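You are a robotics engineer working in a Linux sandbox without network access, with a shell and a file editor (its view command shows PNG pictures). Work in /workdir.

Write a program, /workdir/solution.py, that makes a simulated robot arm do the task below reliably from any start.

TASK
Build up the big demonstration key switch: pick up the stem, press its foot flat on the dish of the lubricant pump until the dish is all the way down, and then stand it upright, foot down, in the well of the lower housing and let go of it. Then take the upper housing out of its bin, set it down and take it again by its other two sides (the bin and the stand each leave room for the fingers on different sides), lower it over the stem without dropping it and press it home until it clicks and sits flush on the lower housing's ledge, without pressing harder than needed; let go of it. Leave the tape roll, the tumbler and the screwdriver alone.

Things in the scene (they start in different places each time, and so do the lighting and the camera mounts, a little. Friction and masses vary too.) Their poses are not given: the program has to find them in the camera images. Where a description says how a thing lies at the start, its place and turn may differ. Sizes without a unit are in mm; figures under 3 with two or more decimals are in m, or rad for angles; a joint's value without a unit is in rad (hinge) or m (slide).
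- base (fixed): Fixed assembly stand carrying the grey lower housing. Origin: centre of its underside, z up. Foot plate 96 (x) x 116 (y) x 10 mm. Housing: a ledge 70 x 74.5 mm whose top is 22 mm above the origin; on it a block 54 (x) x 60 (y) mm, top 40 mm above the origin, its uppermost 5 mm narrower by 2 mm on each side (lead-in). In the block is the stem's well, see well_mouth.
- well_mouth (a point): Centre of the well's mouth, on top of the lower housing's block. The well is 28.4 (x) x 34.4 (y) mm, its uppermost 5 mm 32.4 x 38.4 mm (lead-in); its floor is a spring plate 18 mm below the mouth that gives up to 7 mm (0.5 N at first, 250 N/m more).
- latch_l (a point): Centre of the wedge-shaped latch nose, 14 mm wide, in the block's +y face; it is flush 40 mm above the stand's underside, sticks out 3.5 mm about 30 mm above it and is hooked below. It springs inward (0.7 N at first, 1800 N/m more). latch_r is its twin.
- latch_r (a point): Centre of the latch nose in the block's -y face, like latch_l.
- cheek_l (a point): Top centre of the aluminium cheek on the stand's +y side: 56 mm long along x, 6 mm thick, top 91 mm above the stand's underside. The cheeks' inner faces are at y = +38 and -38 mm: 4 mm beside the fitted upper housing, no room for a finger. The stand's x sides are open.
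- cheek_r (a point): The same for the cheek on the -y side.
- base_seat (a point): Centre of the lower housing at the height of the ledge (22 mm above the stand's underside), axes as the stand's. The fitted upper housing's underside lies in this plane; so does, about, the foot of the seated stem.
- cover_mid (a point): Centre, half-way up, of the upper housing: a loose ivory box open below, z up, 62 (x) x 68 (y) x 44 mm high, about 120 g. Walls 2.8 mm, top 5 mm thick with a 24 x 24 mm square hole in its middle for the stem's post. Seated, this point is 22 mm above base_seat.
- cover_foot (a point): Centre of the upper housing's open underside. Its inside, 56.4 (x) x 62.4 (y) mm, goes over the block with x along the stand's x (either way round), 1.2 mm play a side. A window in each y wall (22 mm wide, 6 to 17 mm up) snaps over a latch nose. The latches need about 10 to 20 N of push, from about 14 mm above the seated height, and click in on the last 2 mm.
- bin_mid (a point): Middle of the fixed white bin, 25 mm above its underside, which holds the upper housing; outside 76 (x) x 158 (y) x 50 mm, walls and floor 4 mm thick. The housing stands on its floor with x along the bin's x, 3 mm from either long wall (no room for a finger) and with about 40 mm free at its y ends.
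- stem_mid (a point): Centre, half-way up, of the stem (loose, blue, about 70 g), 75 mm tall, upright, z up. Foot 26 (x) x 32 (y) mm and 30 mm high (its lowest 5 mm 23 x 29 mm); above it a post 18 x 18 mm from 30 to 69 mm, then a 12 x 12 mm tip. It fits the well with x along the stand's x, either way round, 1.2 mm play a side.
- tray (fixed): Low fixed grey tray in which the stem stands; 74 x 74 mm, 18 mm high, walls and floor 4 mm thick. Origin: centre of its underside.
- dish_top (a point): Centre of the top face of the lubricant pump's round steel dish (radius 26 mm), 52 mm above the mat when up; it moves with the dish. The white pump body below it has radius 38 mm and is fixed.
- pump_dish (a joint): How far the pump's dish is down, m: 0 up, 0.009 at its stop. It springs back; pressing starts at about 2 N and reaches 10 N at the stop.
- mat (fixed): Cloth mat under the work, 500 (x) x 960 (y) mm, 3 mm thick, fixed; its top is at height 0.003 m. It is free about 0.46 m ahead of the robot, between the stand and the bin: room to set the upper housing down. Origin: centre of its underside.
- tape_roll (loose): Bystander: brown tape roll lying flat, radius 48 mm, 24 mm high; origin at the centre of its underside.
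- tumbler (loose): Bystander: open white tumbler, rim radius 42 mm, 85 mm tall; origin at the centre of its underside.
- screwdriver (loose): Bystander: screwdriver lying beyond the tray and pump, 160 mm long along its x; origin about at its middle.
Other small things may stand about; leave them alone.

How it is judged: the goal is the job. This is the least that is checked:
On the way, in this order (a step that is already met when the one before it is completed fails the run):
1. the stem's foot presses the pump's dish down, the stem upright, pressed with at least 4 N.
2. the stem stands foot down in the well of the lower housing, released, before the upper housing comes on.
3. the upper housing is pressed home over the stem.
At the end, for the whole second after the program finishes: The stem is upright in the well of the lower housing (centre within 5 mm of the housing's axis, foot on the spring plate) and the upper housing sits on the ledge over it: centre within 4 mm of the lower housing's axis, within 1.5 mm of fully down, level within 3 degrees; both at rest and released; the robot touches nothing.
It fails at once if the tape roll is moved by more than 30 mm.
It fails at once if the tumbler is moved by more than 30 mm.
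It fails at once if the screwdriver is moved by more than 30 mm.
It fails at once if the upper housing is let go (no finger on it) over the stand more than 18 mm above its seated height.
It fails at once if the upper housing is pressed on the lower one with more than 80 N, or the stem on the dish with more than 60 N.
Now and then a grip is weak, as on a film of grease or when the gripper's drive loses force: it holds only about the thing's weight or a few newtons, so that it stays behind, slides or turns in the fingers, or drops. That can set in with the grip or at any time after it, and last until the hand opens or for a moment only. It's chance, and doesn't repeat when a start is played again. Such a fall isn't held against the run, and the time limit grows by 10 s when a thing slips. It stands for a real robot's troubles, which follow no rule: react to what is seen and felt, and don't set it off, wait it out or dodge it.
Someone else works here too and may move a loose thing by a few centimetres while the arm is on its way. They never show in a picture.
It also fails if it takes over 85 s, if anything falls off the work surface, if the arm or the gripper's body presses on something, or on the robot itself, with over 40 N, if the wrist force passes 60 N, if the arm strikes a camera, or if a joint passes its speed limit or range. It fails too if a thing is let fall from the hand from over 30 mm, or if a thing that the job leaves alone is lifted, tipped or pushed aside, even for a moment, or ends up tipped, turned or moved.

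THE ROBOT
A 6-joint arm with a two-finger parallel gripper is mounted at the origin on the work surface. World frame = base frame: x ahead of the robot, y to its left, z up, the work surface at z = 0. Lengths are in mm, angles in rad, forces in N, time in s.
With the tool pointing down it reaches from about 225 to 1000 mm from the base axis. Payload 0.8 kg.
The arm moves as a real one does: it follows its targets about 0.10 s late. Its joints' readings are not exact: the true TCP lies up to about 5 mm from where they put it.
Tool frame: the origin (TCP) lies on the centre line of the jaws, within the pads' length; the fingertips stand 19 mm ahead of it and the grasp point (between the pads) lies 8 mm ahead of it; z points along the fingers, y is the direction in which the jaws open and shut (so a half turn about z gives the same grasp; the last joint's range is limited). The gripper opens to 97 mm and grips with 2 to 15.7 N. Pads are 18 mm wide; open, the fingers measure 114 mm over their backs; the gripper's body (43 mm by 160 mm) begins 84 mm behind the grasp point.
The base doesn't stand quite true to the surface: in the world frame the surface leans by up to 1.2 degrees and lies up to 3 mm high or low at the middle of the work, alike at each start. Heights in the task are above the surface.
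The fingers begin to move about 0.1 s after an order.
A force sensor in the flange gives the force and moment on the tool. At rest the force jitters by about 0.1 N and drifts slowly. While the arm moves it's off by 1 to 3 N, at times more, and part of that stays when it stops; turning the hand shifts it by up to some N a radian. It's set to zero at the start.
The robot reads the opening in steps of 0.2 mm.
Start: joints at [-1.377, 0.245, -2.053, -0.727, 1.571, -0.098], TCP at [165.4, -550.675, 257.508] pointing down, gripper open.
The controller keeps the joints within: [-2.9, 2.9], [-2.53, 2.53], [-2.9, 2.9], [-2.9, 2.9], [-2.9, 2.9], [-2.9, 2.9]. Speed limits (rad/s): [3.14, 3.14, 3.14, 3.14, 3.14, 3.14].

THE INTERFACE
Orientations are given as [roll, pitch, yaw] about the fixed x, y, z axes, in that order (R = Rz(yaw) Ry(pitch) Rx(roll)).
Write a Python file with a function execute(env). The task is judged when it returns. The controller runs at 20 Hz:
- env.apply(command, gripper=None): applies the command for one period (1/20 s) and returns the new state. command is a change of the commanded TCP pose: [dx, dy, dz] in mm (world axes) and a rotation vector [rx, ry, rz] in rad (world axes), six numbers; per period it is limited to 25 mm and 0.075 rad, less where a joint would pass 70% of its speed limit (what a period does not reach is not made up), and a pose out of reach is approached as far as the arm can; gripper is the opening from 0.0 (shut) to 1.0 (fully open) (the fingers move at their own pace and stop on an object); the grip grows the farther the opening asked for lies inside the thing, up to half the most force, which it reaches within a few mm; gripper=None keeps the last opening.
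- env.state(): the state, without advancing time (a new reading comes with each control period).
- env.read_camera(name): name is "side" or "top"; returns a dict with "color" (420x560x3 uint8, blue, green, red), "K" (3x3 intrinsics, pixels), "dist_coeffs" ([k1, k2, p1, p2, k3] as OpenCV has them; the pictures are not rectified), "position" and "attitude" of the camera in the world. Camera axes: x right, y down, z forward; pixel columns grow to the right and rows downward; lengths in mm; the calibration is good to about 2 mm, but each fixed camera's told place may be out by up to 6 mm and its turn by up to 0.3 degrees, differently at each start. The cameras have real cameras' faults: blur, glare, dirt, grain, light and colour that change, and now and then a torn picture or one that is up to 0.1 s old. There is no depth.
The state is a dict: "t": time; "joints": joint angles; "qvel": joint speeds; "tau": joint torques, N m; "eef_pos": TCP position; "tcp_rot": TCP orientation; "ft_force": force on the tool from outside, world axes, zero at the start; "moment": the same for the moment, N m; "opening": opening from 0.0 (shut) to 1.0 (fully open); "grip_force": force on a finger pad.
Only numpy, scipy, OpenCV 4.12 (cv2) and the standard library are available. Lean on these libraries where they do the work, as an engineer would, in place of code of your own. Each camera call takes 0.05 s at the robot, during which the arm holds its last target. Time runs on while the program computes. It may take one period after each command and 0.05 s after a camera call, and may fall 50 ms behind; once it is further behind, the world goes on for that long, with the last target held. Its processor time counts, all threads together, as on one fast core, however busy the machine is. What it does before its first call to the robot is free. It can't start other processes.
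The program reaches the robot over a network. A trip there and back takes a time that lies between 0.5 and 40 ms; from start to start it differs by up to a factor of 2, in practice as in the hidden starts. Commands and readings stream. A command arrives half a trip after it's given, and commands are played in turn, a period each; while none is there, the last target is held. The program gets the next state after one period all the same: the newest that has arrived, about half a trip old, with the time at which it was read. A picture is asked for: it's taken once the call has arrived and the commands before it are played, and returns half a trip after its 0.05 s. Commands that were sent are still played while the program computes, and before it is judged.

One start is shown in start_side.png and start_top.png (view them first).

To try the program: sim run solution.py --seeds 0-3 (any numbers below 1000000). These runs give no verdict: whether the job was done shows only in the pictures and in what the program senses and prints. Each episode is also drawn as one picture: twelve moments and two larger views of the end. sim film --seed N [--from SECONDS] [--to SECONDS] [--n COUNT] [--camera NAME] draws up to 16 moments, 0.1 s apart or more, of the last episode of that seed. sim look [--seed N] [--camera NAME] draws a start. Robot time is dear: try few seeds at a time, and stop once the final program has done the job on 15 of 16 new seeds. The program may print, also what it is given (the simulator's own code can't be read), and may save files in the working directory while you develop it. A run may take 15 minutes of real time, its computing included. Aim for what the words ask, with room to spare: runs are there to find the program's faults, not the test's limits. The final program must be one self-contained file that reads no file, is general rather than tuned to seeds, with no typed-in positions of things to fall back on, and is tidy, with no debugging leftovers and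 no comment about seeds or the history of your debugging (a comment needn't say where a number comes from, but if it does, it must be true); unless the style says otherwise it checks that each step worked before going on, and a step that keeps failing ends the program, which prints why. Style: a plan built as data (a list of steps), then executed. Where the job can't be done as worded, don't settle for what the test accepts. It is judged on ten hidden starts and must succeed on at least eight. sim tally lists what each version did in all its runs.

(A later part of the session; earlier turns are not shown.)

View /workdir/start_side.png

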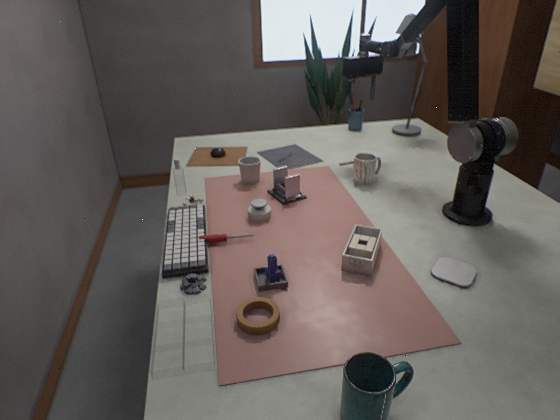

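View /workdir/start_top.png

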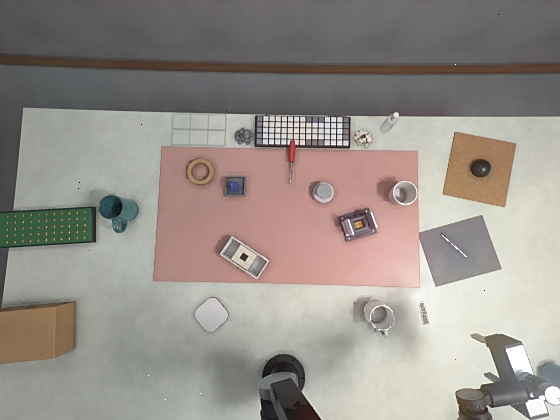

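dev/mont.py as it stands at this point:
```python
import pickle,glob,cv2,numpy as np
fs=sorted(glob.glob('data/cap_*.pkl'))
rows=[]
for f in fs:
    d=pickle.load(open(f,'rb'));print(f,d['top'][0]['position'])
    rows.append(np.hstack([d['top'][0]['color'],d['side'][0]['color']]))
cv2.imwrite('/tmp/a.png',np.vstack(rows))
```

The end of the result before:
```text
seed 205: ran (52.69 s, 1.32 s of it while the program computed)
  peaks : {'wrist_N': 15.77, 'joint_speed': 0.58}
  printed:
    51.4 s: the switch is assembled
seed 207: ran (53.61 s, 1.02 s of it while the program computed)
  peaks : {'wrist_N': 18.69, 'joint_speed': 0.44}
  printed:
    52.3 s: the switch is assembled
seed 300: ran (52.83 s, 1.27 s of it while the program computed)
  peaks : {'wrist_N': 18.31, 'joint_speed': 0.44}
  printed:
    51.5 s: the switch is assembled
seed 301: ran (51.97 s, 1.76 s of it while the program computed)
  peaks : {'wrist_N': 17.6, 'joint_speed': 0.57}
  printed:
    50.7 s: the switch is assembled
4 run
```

```bash
cd /workdir && sim run solution.py --seeds 302-306 | sed 's/(forces smoothed.*limit)//' | grep -v drawn
```

```text
seed 302: ran (51.02 s, 1.23 s of it while the program computed)
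  peaks : {'wrist_N': 18.97, 'joint_speed': 0.58}
  printed:
    49.7 s: the switch is assembled
seed 303: ran (53.86 s, 1.38 s of it while the program computed)
  peaks : {'wrist_N': 19.35, 'joint_speed': 0.44}
  printed:
    52.6 s: the switch is assembled
seed 304: ran (54.58 s, 1.82 s of it while the program computed)
  peaks : {'wrist_N': 19.12, 'joint_speed': 0.64}
  printed:
    53.3 s: the switch is assembled
seed 305: ran (53.56 s, 1.36 s of it while the program computed)
  peaks : {'wrist_N': 19.07, 'joint_speed': 0.53}
  printed:
    52.3 s: the switch is assembled
seed 306: ran (53.9 s, 1.67 s of it while the program computed)
  peaks : {'wrist_N': 16.7, 'joint_speed': 0.55}
  printed:
    52.6 s: the switch is assembled
5 run
```

```bash
cd /workdir && sim run solution.py --seeds 307-311 | sed 's/(forces smoothed.*limit)//' | grep -v drawn
```

```text
seed 307: ran (53.33 s, 1.0 s of it while the program computed)
  peaks : {'wrist_N': 15.9, 'joint_speed': 0.52}
  printed:
    52.0 s: the switch is assembled
seed 308: ran (67.15 s, 2.18 s of it while the program computed)
  peaks : {'wrist_N': 18.6, 'joint_speed': 0.59}
  printed:
    44.4 s: lower cover failed: the part has left the fingers
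    65.8 s: the switch is assembled
seed 309: ran (54.13 s, 1.33 s of it while the program computed)
  peaks : {'wrist_N': 17.64, 'joint_speed': 0.47}
  printed:
    52.8 s: the switch is assembled
seed 310: ran (53.44 s, 1.46 s of it while the program computed)
  peaks : {'wrist_N': 19.9, 'joint_speed': 0.44}
  printed:
    52.1 s: the switch is assembled
seed 311: ran (55.09 s, 1.39 s of it while the program computed)
  peaks : {'wrist_N': 19.28, 'joint_speed': 0.44}
  printed:
    53.8 s: the switch is assembled
5 run
```

```bash
cd /workdir && sim run solution.py --seeds 312-315 | sed 's/(forces smoothed.*limit)//' | grep -v drawn; sim tally | tail -6; python3 -c "
import cv2,numpy as np,glob
ims=[]
for s in range(300,316):
    a=cv2.imread(sorted(glob.glob('pics/film_*_%d.png'%s))[-1])[675:,600:][130:390,170:470].copy()
    a=cv2.resize(a,None,fx=1.5,fy=1.5,interpolation=cv2.INTER_CUBIC);cv2.putText(a,str(s),(4,22),0,.8,(0,255,0),2);ims.append(a)
cv2.imwrite('/tmp/a.png',np.vstack([np.hstack(ims[i:i+4]) for i in range(0,16,4)]))"; sim film --seed 308 --from 42.5 --to 50 --n 12 --camera side
```

View /tmp/a.png

```text
seed 312: ran (55.53 s, 1.23 s of it while the program computed)
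  peaks : {'wrist_N': 16.38, 'joint_speed': 0.44}
  printed:
    54.2 s: the switch is assembled
seed 313: ran (53.38 s, 0.93 s of it while the program computed)
  peaks : {'wrist_N': 18.65, 'joint_speed': 0.44}
  printed:
    52.1 s: the switch is assembled
seed 314: ran (63.98 s, 1.57 s of it while the program computed)
  peaks : {'wrist_N': 16.26, 'joint_speed': 0.51}
  printed:
    41.5 s: lower cover failed: the part has left the fingers
    62.7 s: the switch is assembled
seed 315: ran (54.18 s, 1.29 s of it while the program computed)
  peaks : {'wrist_N': 18.46, 'joint_speed': 0.44}
  printed:
    52.9 s: the switch is assembled
4 run
version 15, dev/spied.py: 2 runs, on seeds 21-22; peak wrist force 19 N, highest fall 0 mm, largest shift of a thing to be left alone 0 mm
version 16, dev/spied.py: 1 runs, on seeds 19; peak wrist force 19 N, highest fall 0 mm, largest shift of a thing to be left alone 0 mm
version 17, dev/spied.py: 1 runs, on seeds 21; peak wrist force 18 N, highest fall 0 mm, largest shift of a thing to be left alone 0 mm
version 18, solution.py: 8 runs, on seeds 200-207; peak wrist force 19 N, highest fall 0 mm, largest shift of a thing to be left alone 0 mm
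version 19, dev/spied.py: 2 runs, on seeds 205,207; peak wrist force 19 N, highest fall 0 mm, largest shift of a thing to be left alone 0 mm
version 20, solution.py as it stands: 18 runs, on seeds 205,207,300-315; peak wrist force 20 N, highest fall 0 mm, largest shift of a thing to be left alone 0 mm
picture: /workdir/pics/part_4_308.png
```

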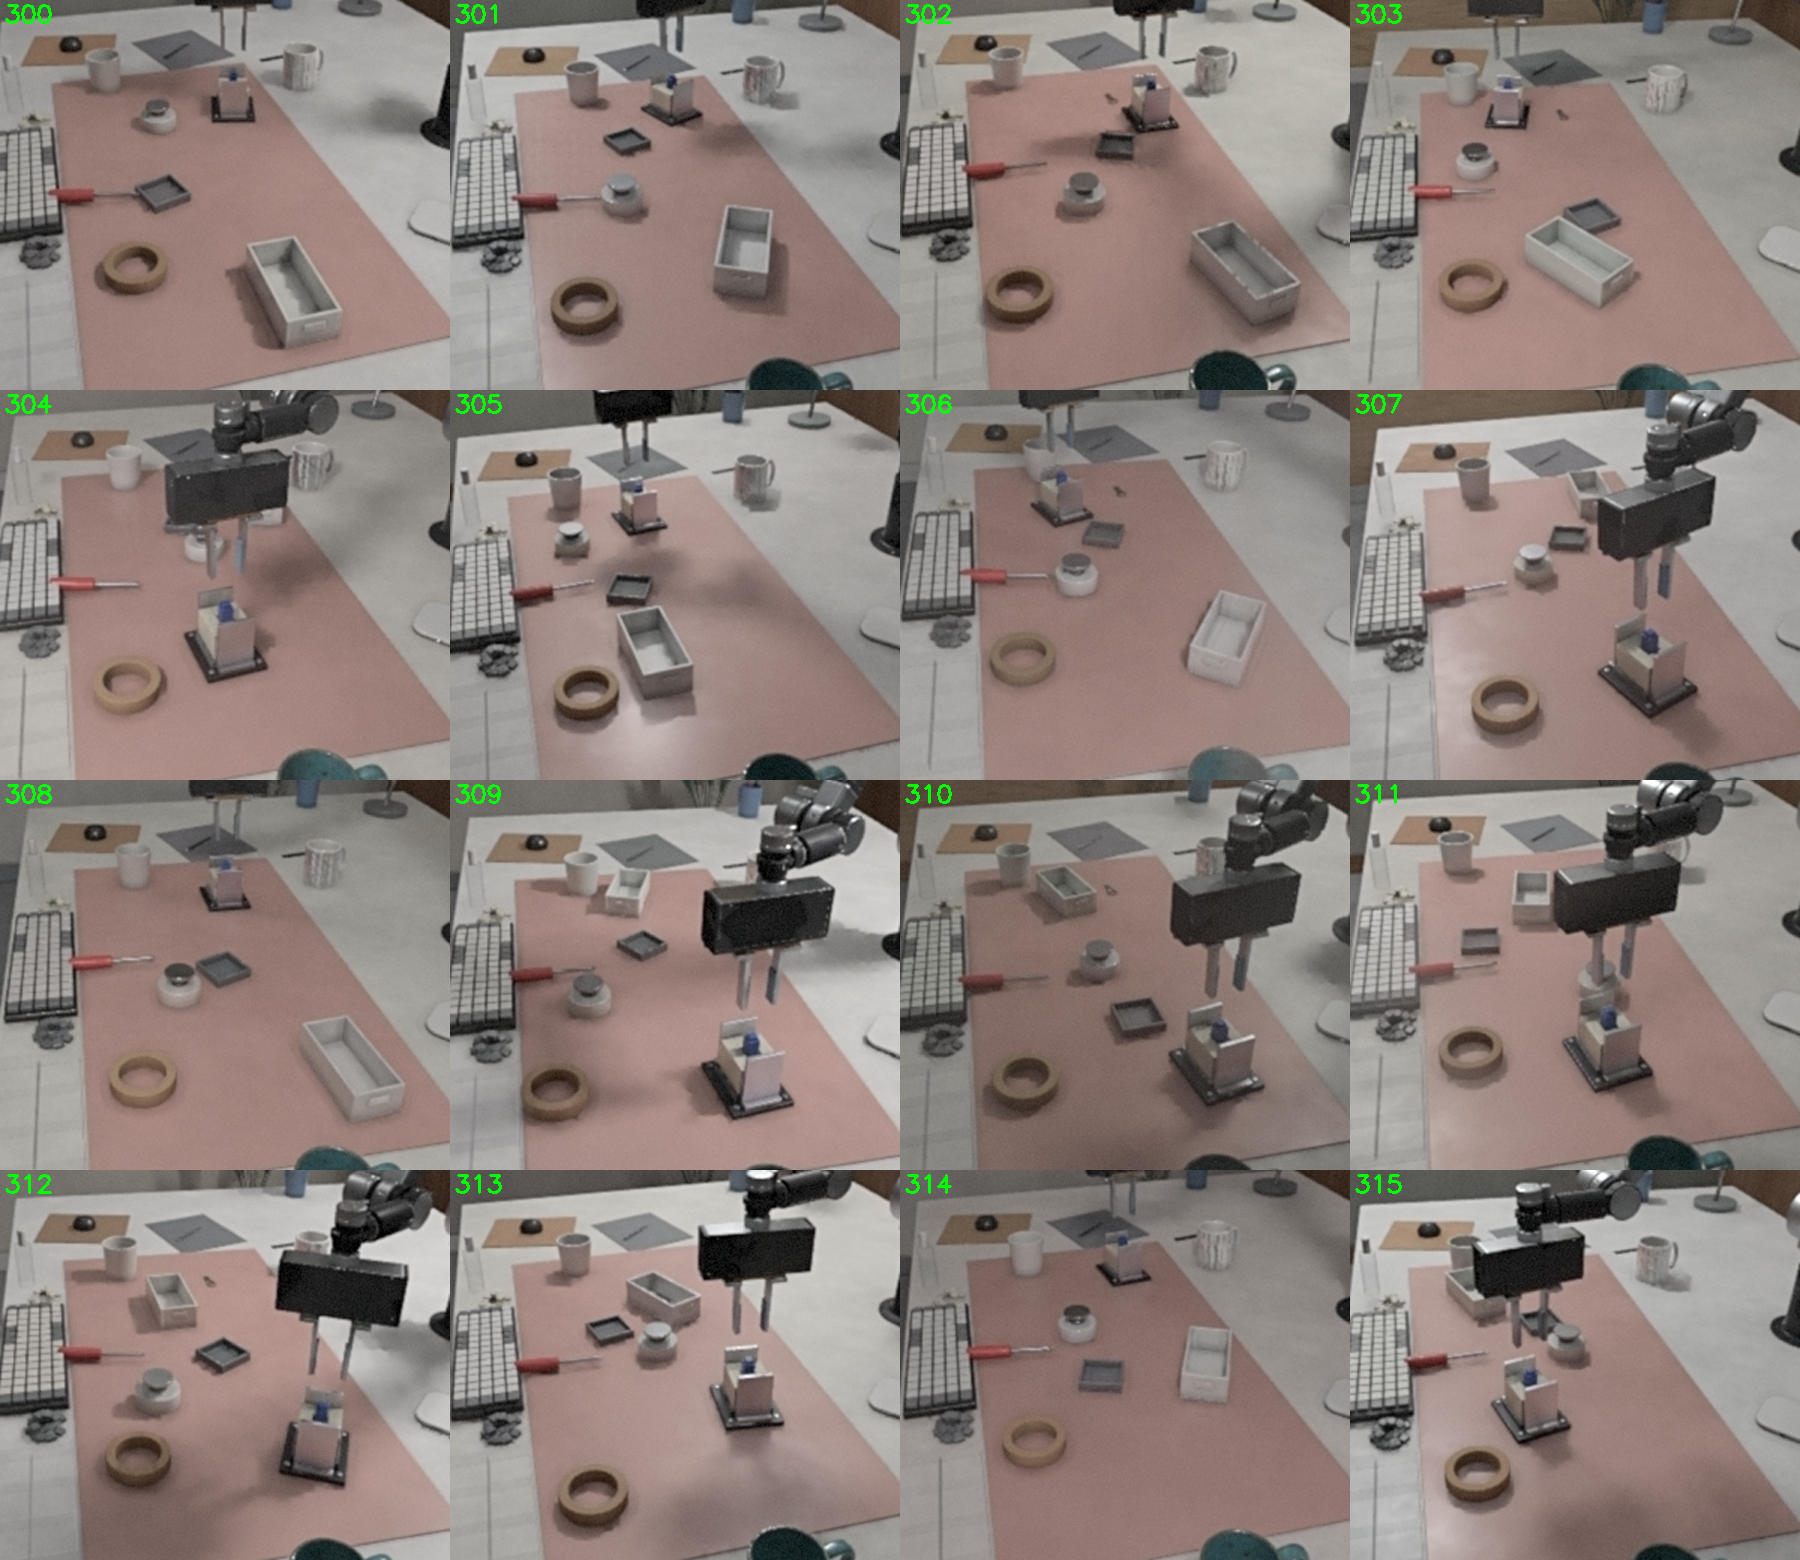

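```bash
cd /workdir && sim film --seed 314 --from 40.6 --to 43 --n 4 --camera side; python3 -c "
import cv2,numpy as np,glob
a=cv2.imread('pics/part_4_308.png')[:450];b=cv2.imread(sorted(glob.glob('pics/part_*_314.png'))[-1])
b=cv2.resize(b,(a.shape[1],b.shape[0]*a.shape[1]//b.shape[1]))
cv2.imwrite('/tmp/a.png',cv2.resize(np.vstack([a,b]),None,fx=1.5,fy=1.5,interpolation=cv2.INTER_CUBIC))"; sim tally | head -15 | tail -8; wc -l solution.py; tail -48 solution.py
```

View /tmp/a.png

```text
picture: /workdir/pics/part_5_314.png
version 13, dev/spied.py: 1 runs, on seeds 21; peak wrist force 18 N, highest fall 0 mm, largest shift of a thing to be left alone 0 mm
version 14, dev/spied.py: 1 runs, on seeds 19; peak wrist force 19 N, highest fall 0 mm, largest shift of a thing to be left alone 0 mm
version 15, dev/spied.py: 2 runs, on seeds 21-22; peak wrist force 19 N, highest fall 0 mm, largest shift of a thing to be left alone 0 mm
version 16, dev/spied.py: 1 runs, on seeds 19; peak wrist force 19 N, highest fall 0 mm, largest shift of a thing to be left alone 0 mm
version 17, dev/spied.py: 1 runs, on seeds 21; peak wrist force 18 N, highest fall 0 mm, largest shift of a thing to be left alone 0 mm
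version 18, solution.py: 8 runs, on seeds 200-207; peak wrist force 19 N, highest fall 0 mm, largest shift of a thing to be left alone 0 mm
version 19, dev/spied.py: 2 runs, on seeds 205,207; peak wrist force 19 N, highest fall 0 mm, largest shift of a thing to be left alone 0 mm
version 20, solution.py as it stands: 18 runs, on seeds 205,207,300-315; peak wrist force 20 N, highest fall 0 mm, largest shift of a thing to be left alone 0 mm
1177 solution.py
        if not self.post_is_up():
            raise Failed("the stem's post is not seen standing out of the cover")


# ================================================================ the plan
# A step is run if `needed` says so. If it fails, the plan goes back to the step `resume`.
Step = namedtuple("Step", "action resume needed", defaults=[lambda job: True])
MOST_FAILURES = 4               # of one step

PLAN = [
    Step(Job.survey, Job.survey),
    Step(Job.feel_stand, Job.feel_stand),
    Step(Job.recover_stem, Job.recover_stem, lambda job: job.upset),
    Step(Job.stand_stem_up, Job.recover_stem, lambda job: "lying stem" in job.scene),
    Step(Job.take_stem, Job.recover_stem, lambda job: not job.stem_seated),
    Step(Job.grease_stem, Job.recover_stem, lambda job: not job.greased),
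    Step(Job.seat_stem, Job.recover_stem, lambda job: not job.stem_seated),
    Step(Job.recover_cover, Job.recover_cover, lambda job: job.upset),
    Step(Job.free_cover, Job.recover_cover, lambda job: job.room_in_bin() < FINGER_ROOM),
    Step(Job.take_cover, Job.recover_cover, lambda job: not job.cover_on),
    Step(Job.set_cover_down, Job.recover_cover, lambda job: not job.cover_on),
    Step(Job.retake_cover, Job.recover_cover, lambda job: not job.cover_on),
    Step(Job.lower_cover, Job.recover_cover, lambda job: not job.cover_on),
    Step(Job.recentre_cover, Job.recentre_cover, lambda job: not job.cover_centred),
    Step(Job.press_cover, Job.recentre_cover),
    Step(Job.withdraw, Job.withdraw),
]


def execute(env):
    job, failures, at = Job(env), Counter(), 0
    while at < len(PLAN):
        step = PLAN[at]
        name = step.action.__name__.replace("_", " ")
        try:
            if step.needed(job):
                step.action(job)
                job.upset = False
            at += 1
        except Failed as why:
            print(f"{env.state()['t']:.1f} s: {name} failed: {why}")
            failures[name] += 1
            if failures[name] >= MOST_FAILURES:
                print(f"giving up: {name} keeps failing")
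                return
            job.upset = True
            at = [s.action for s in PLAN].index(step.resume)
    print(f"{env.state()['t']:.1f} s: the switch is assembled")
```

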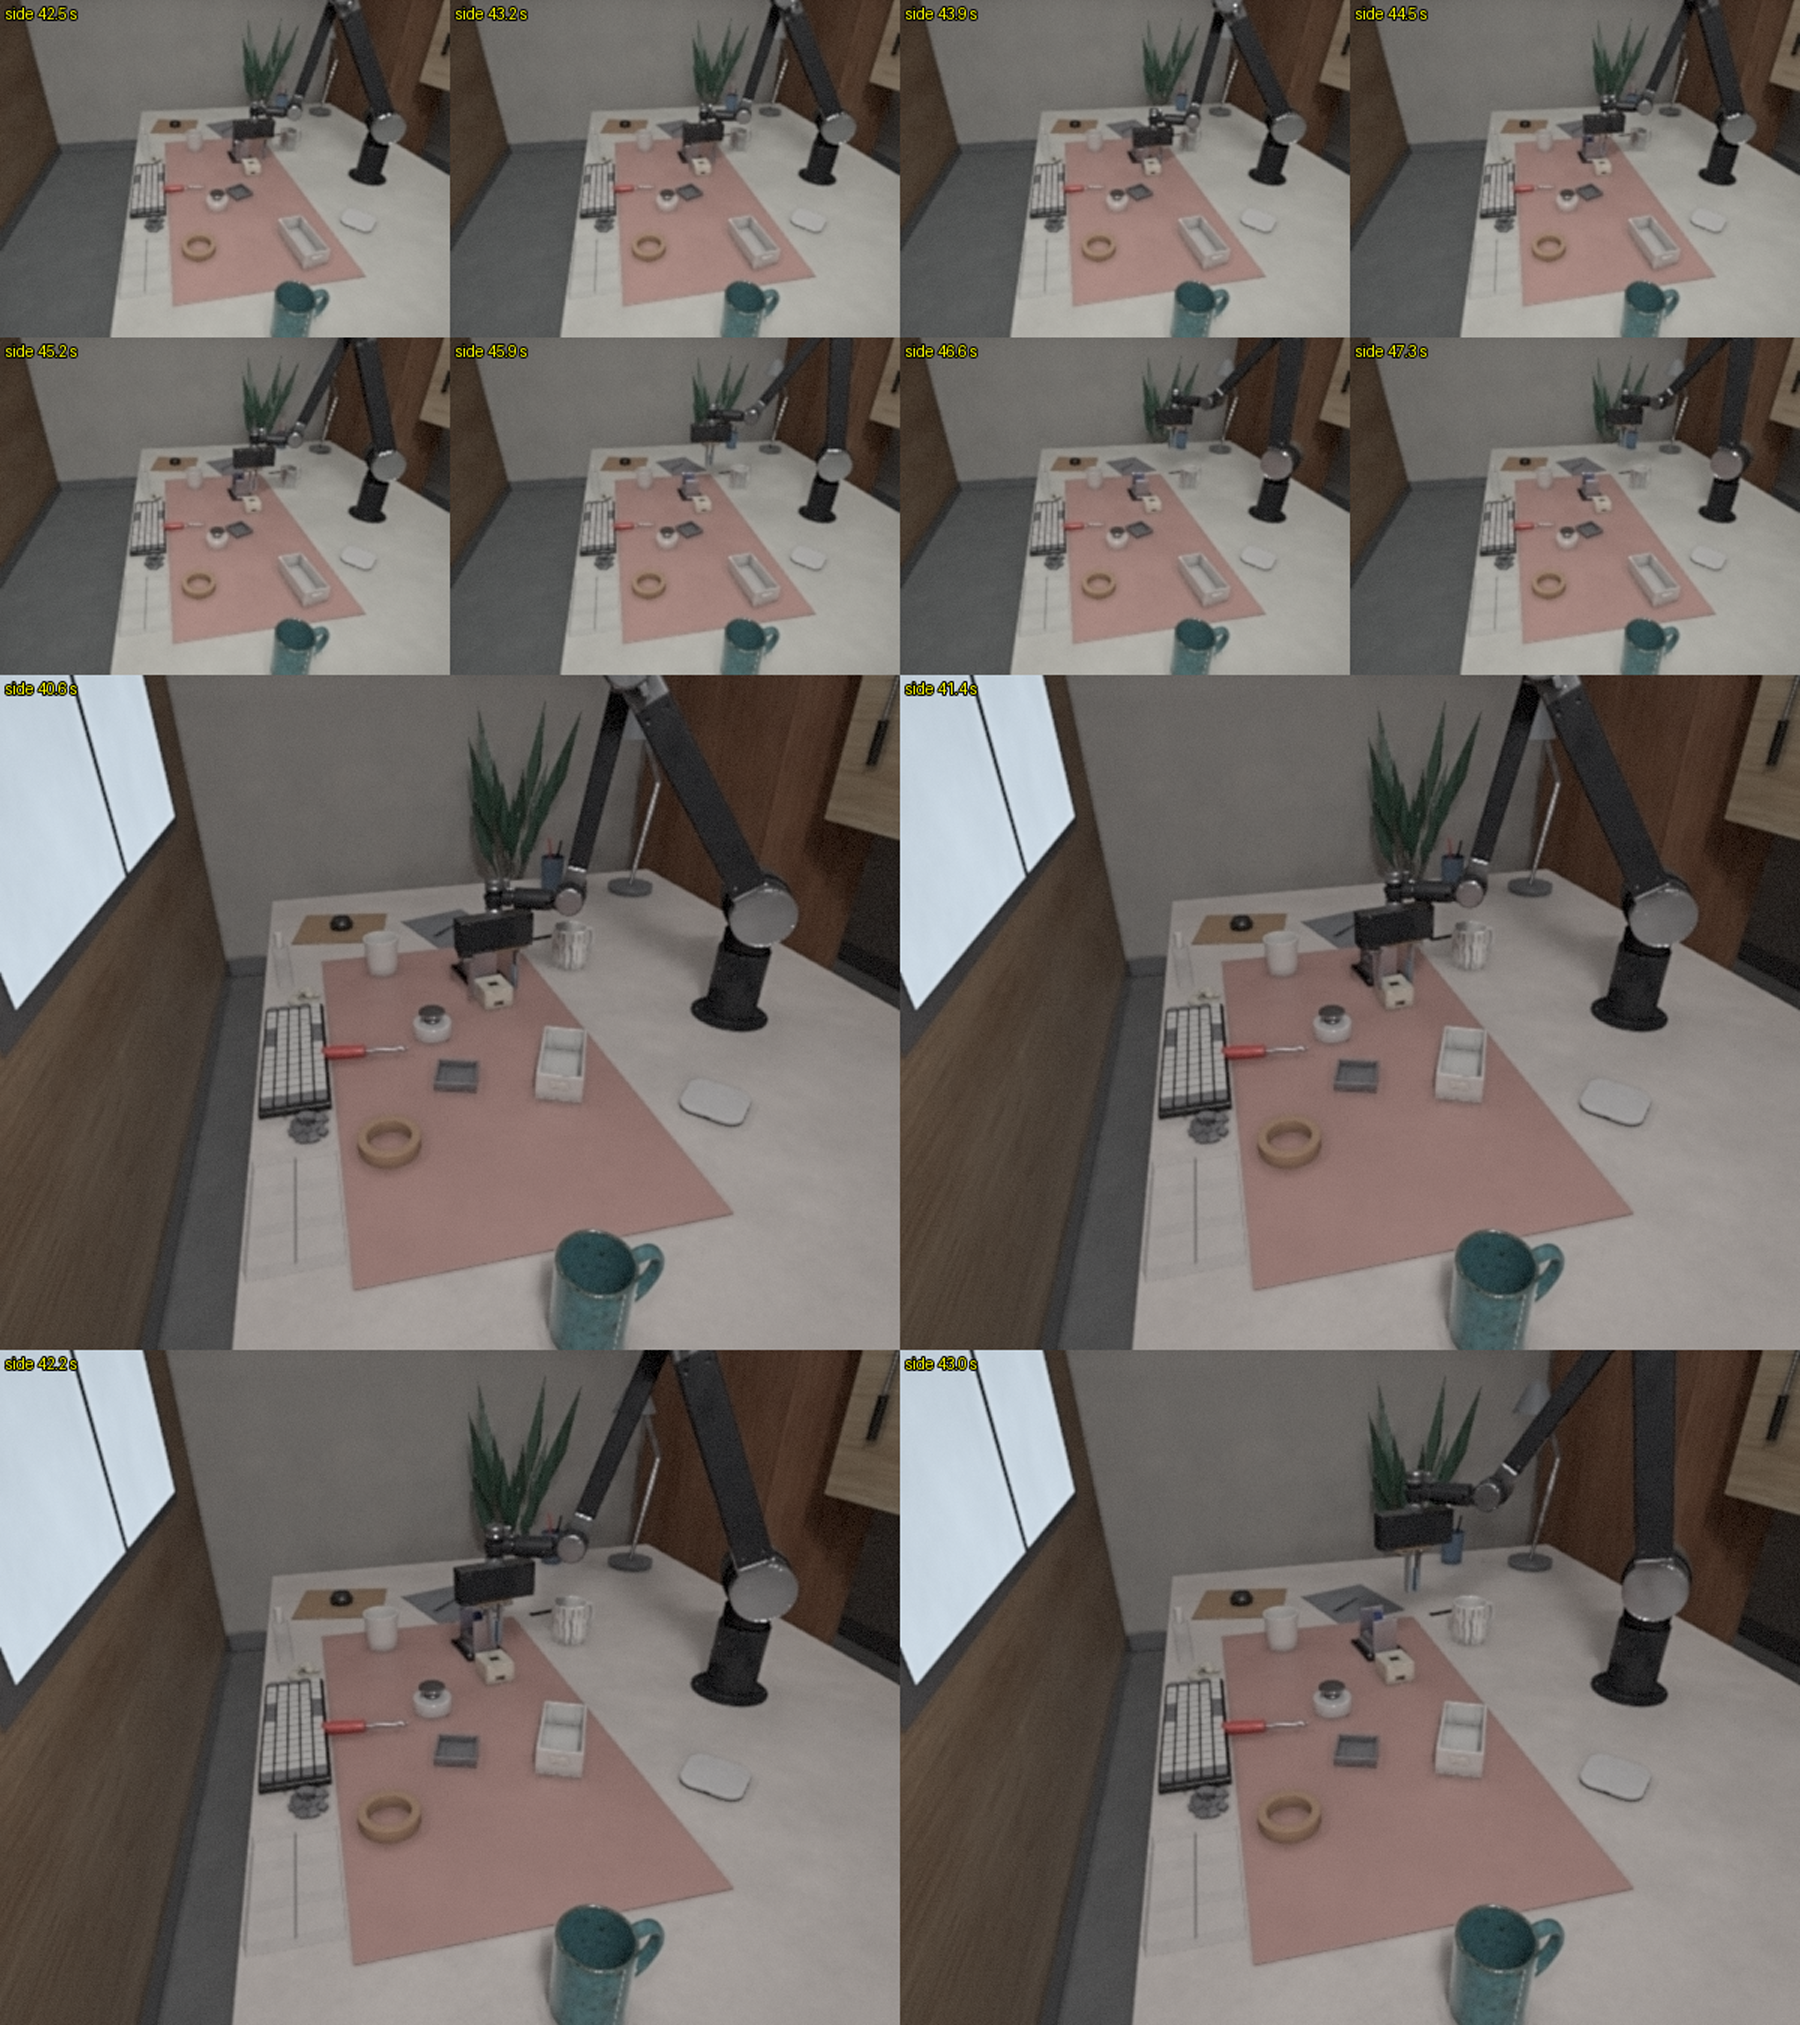

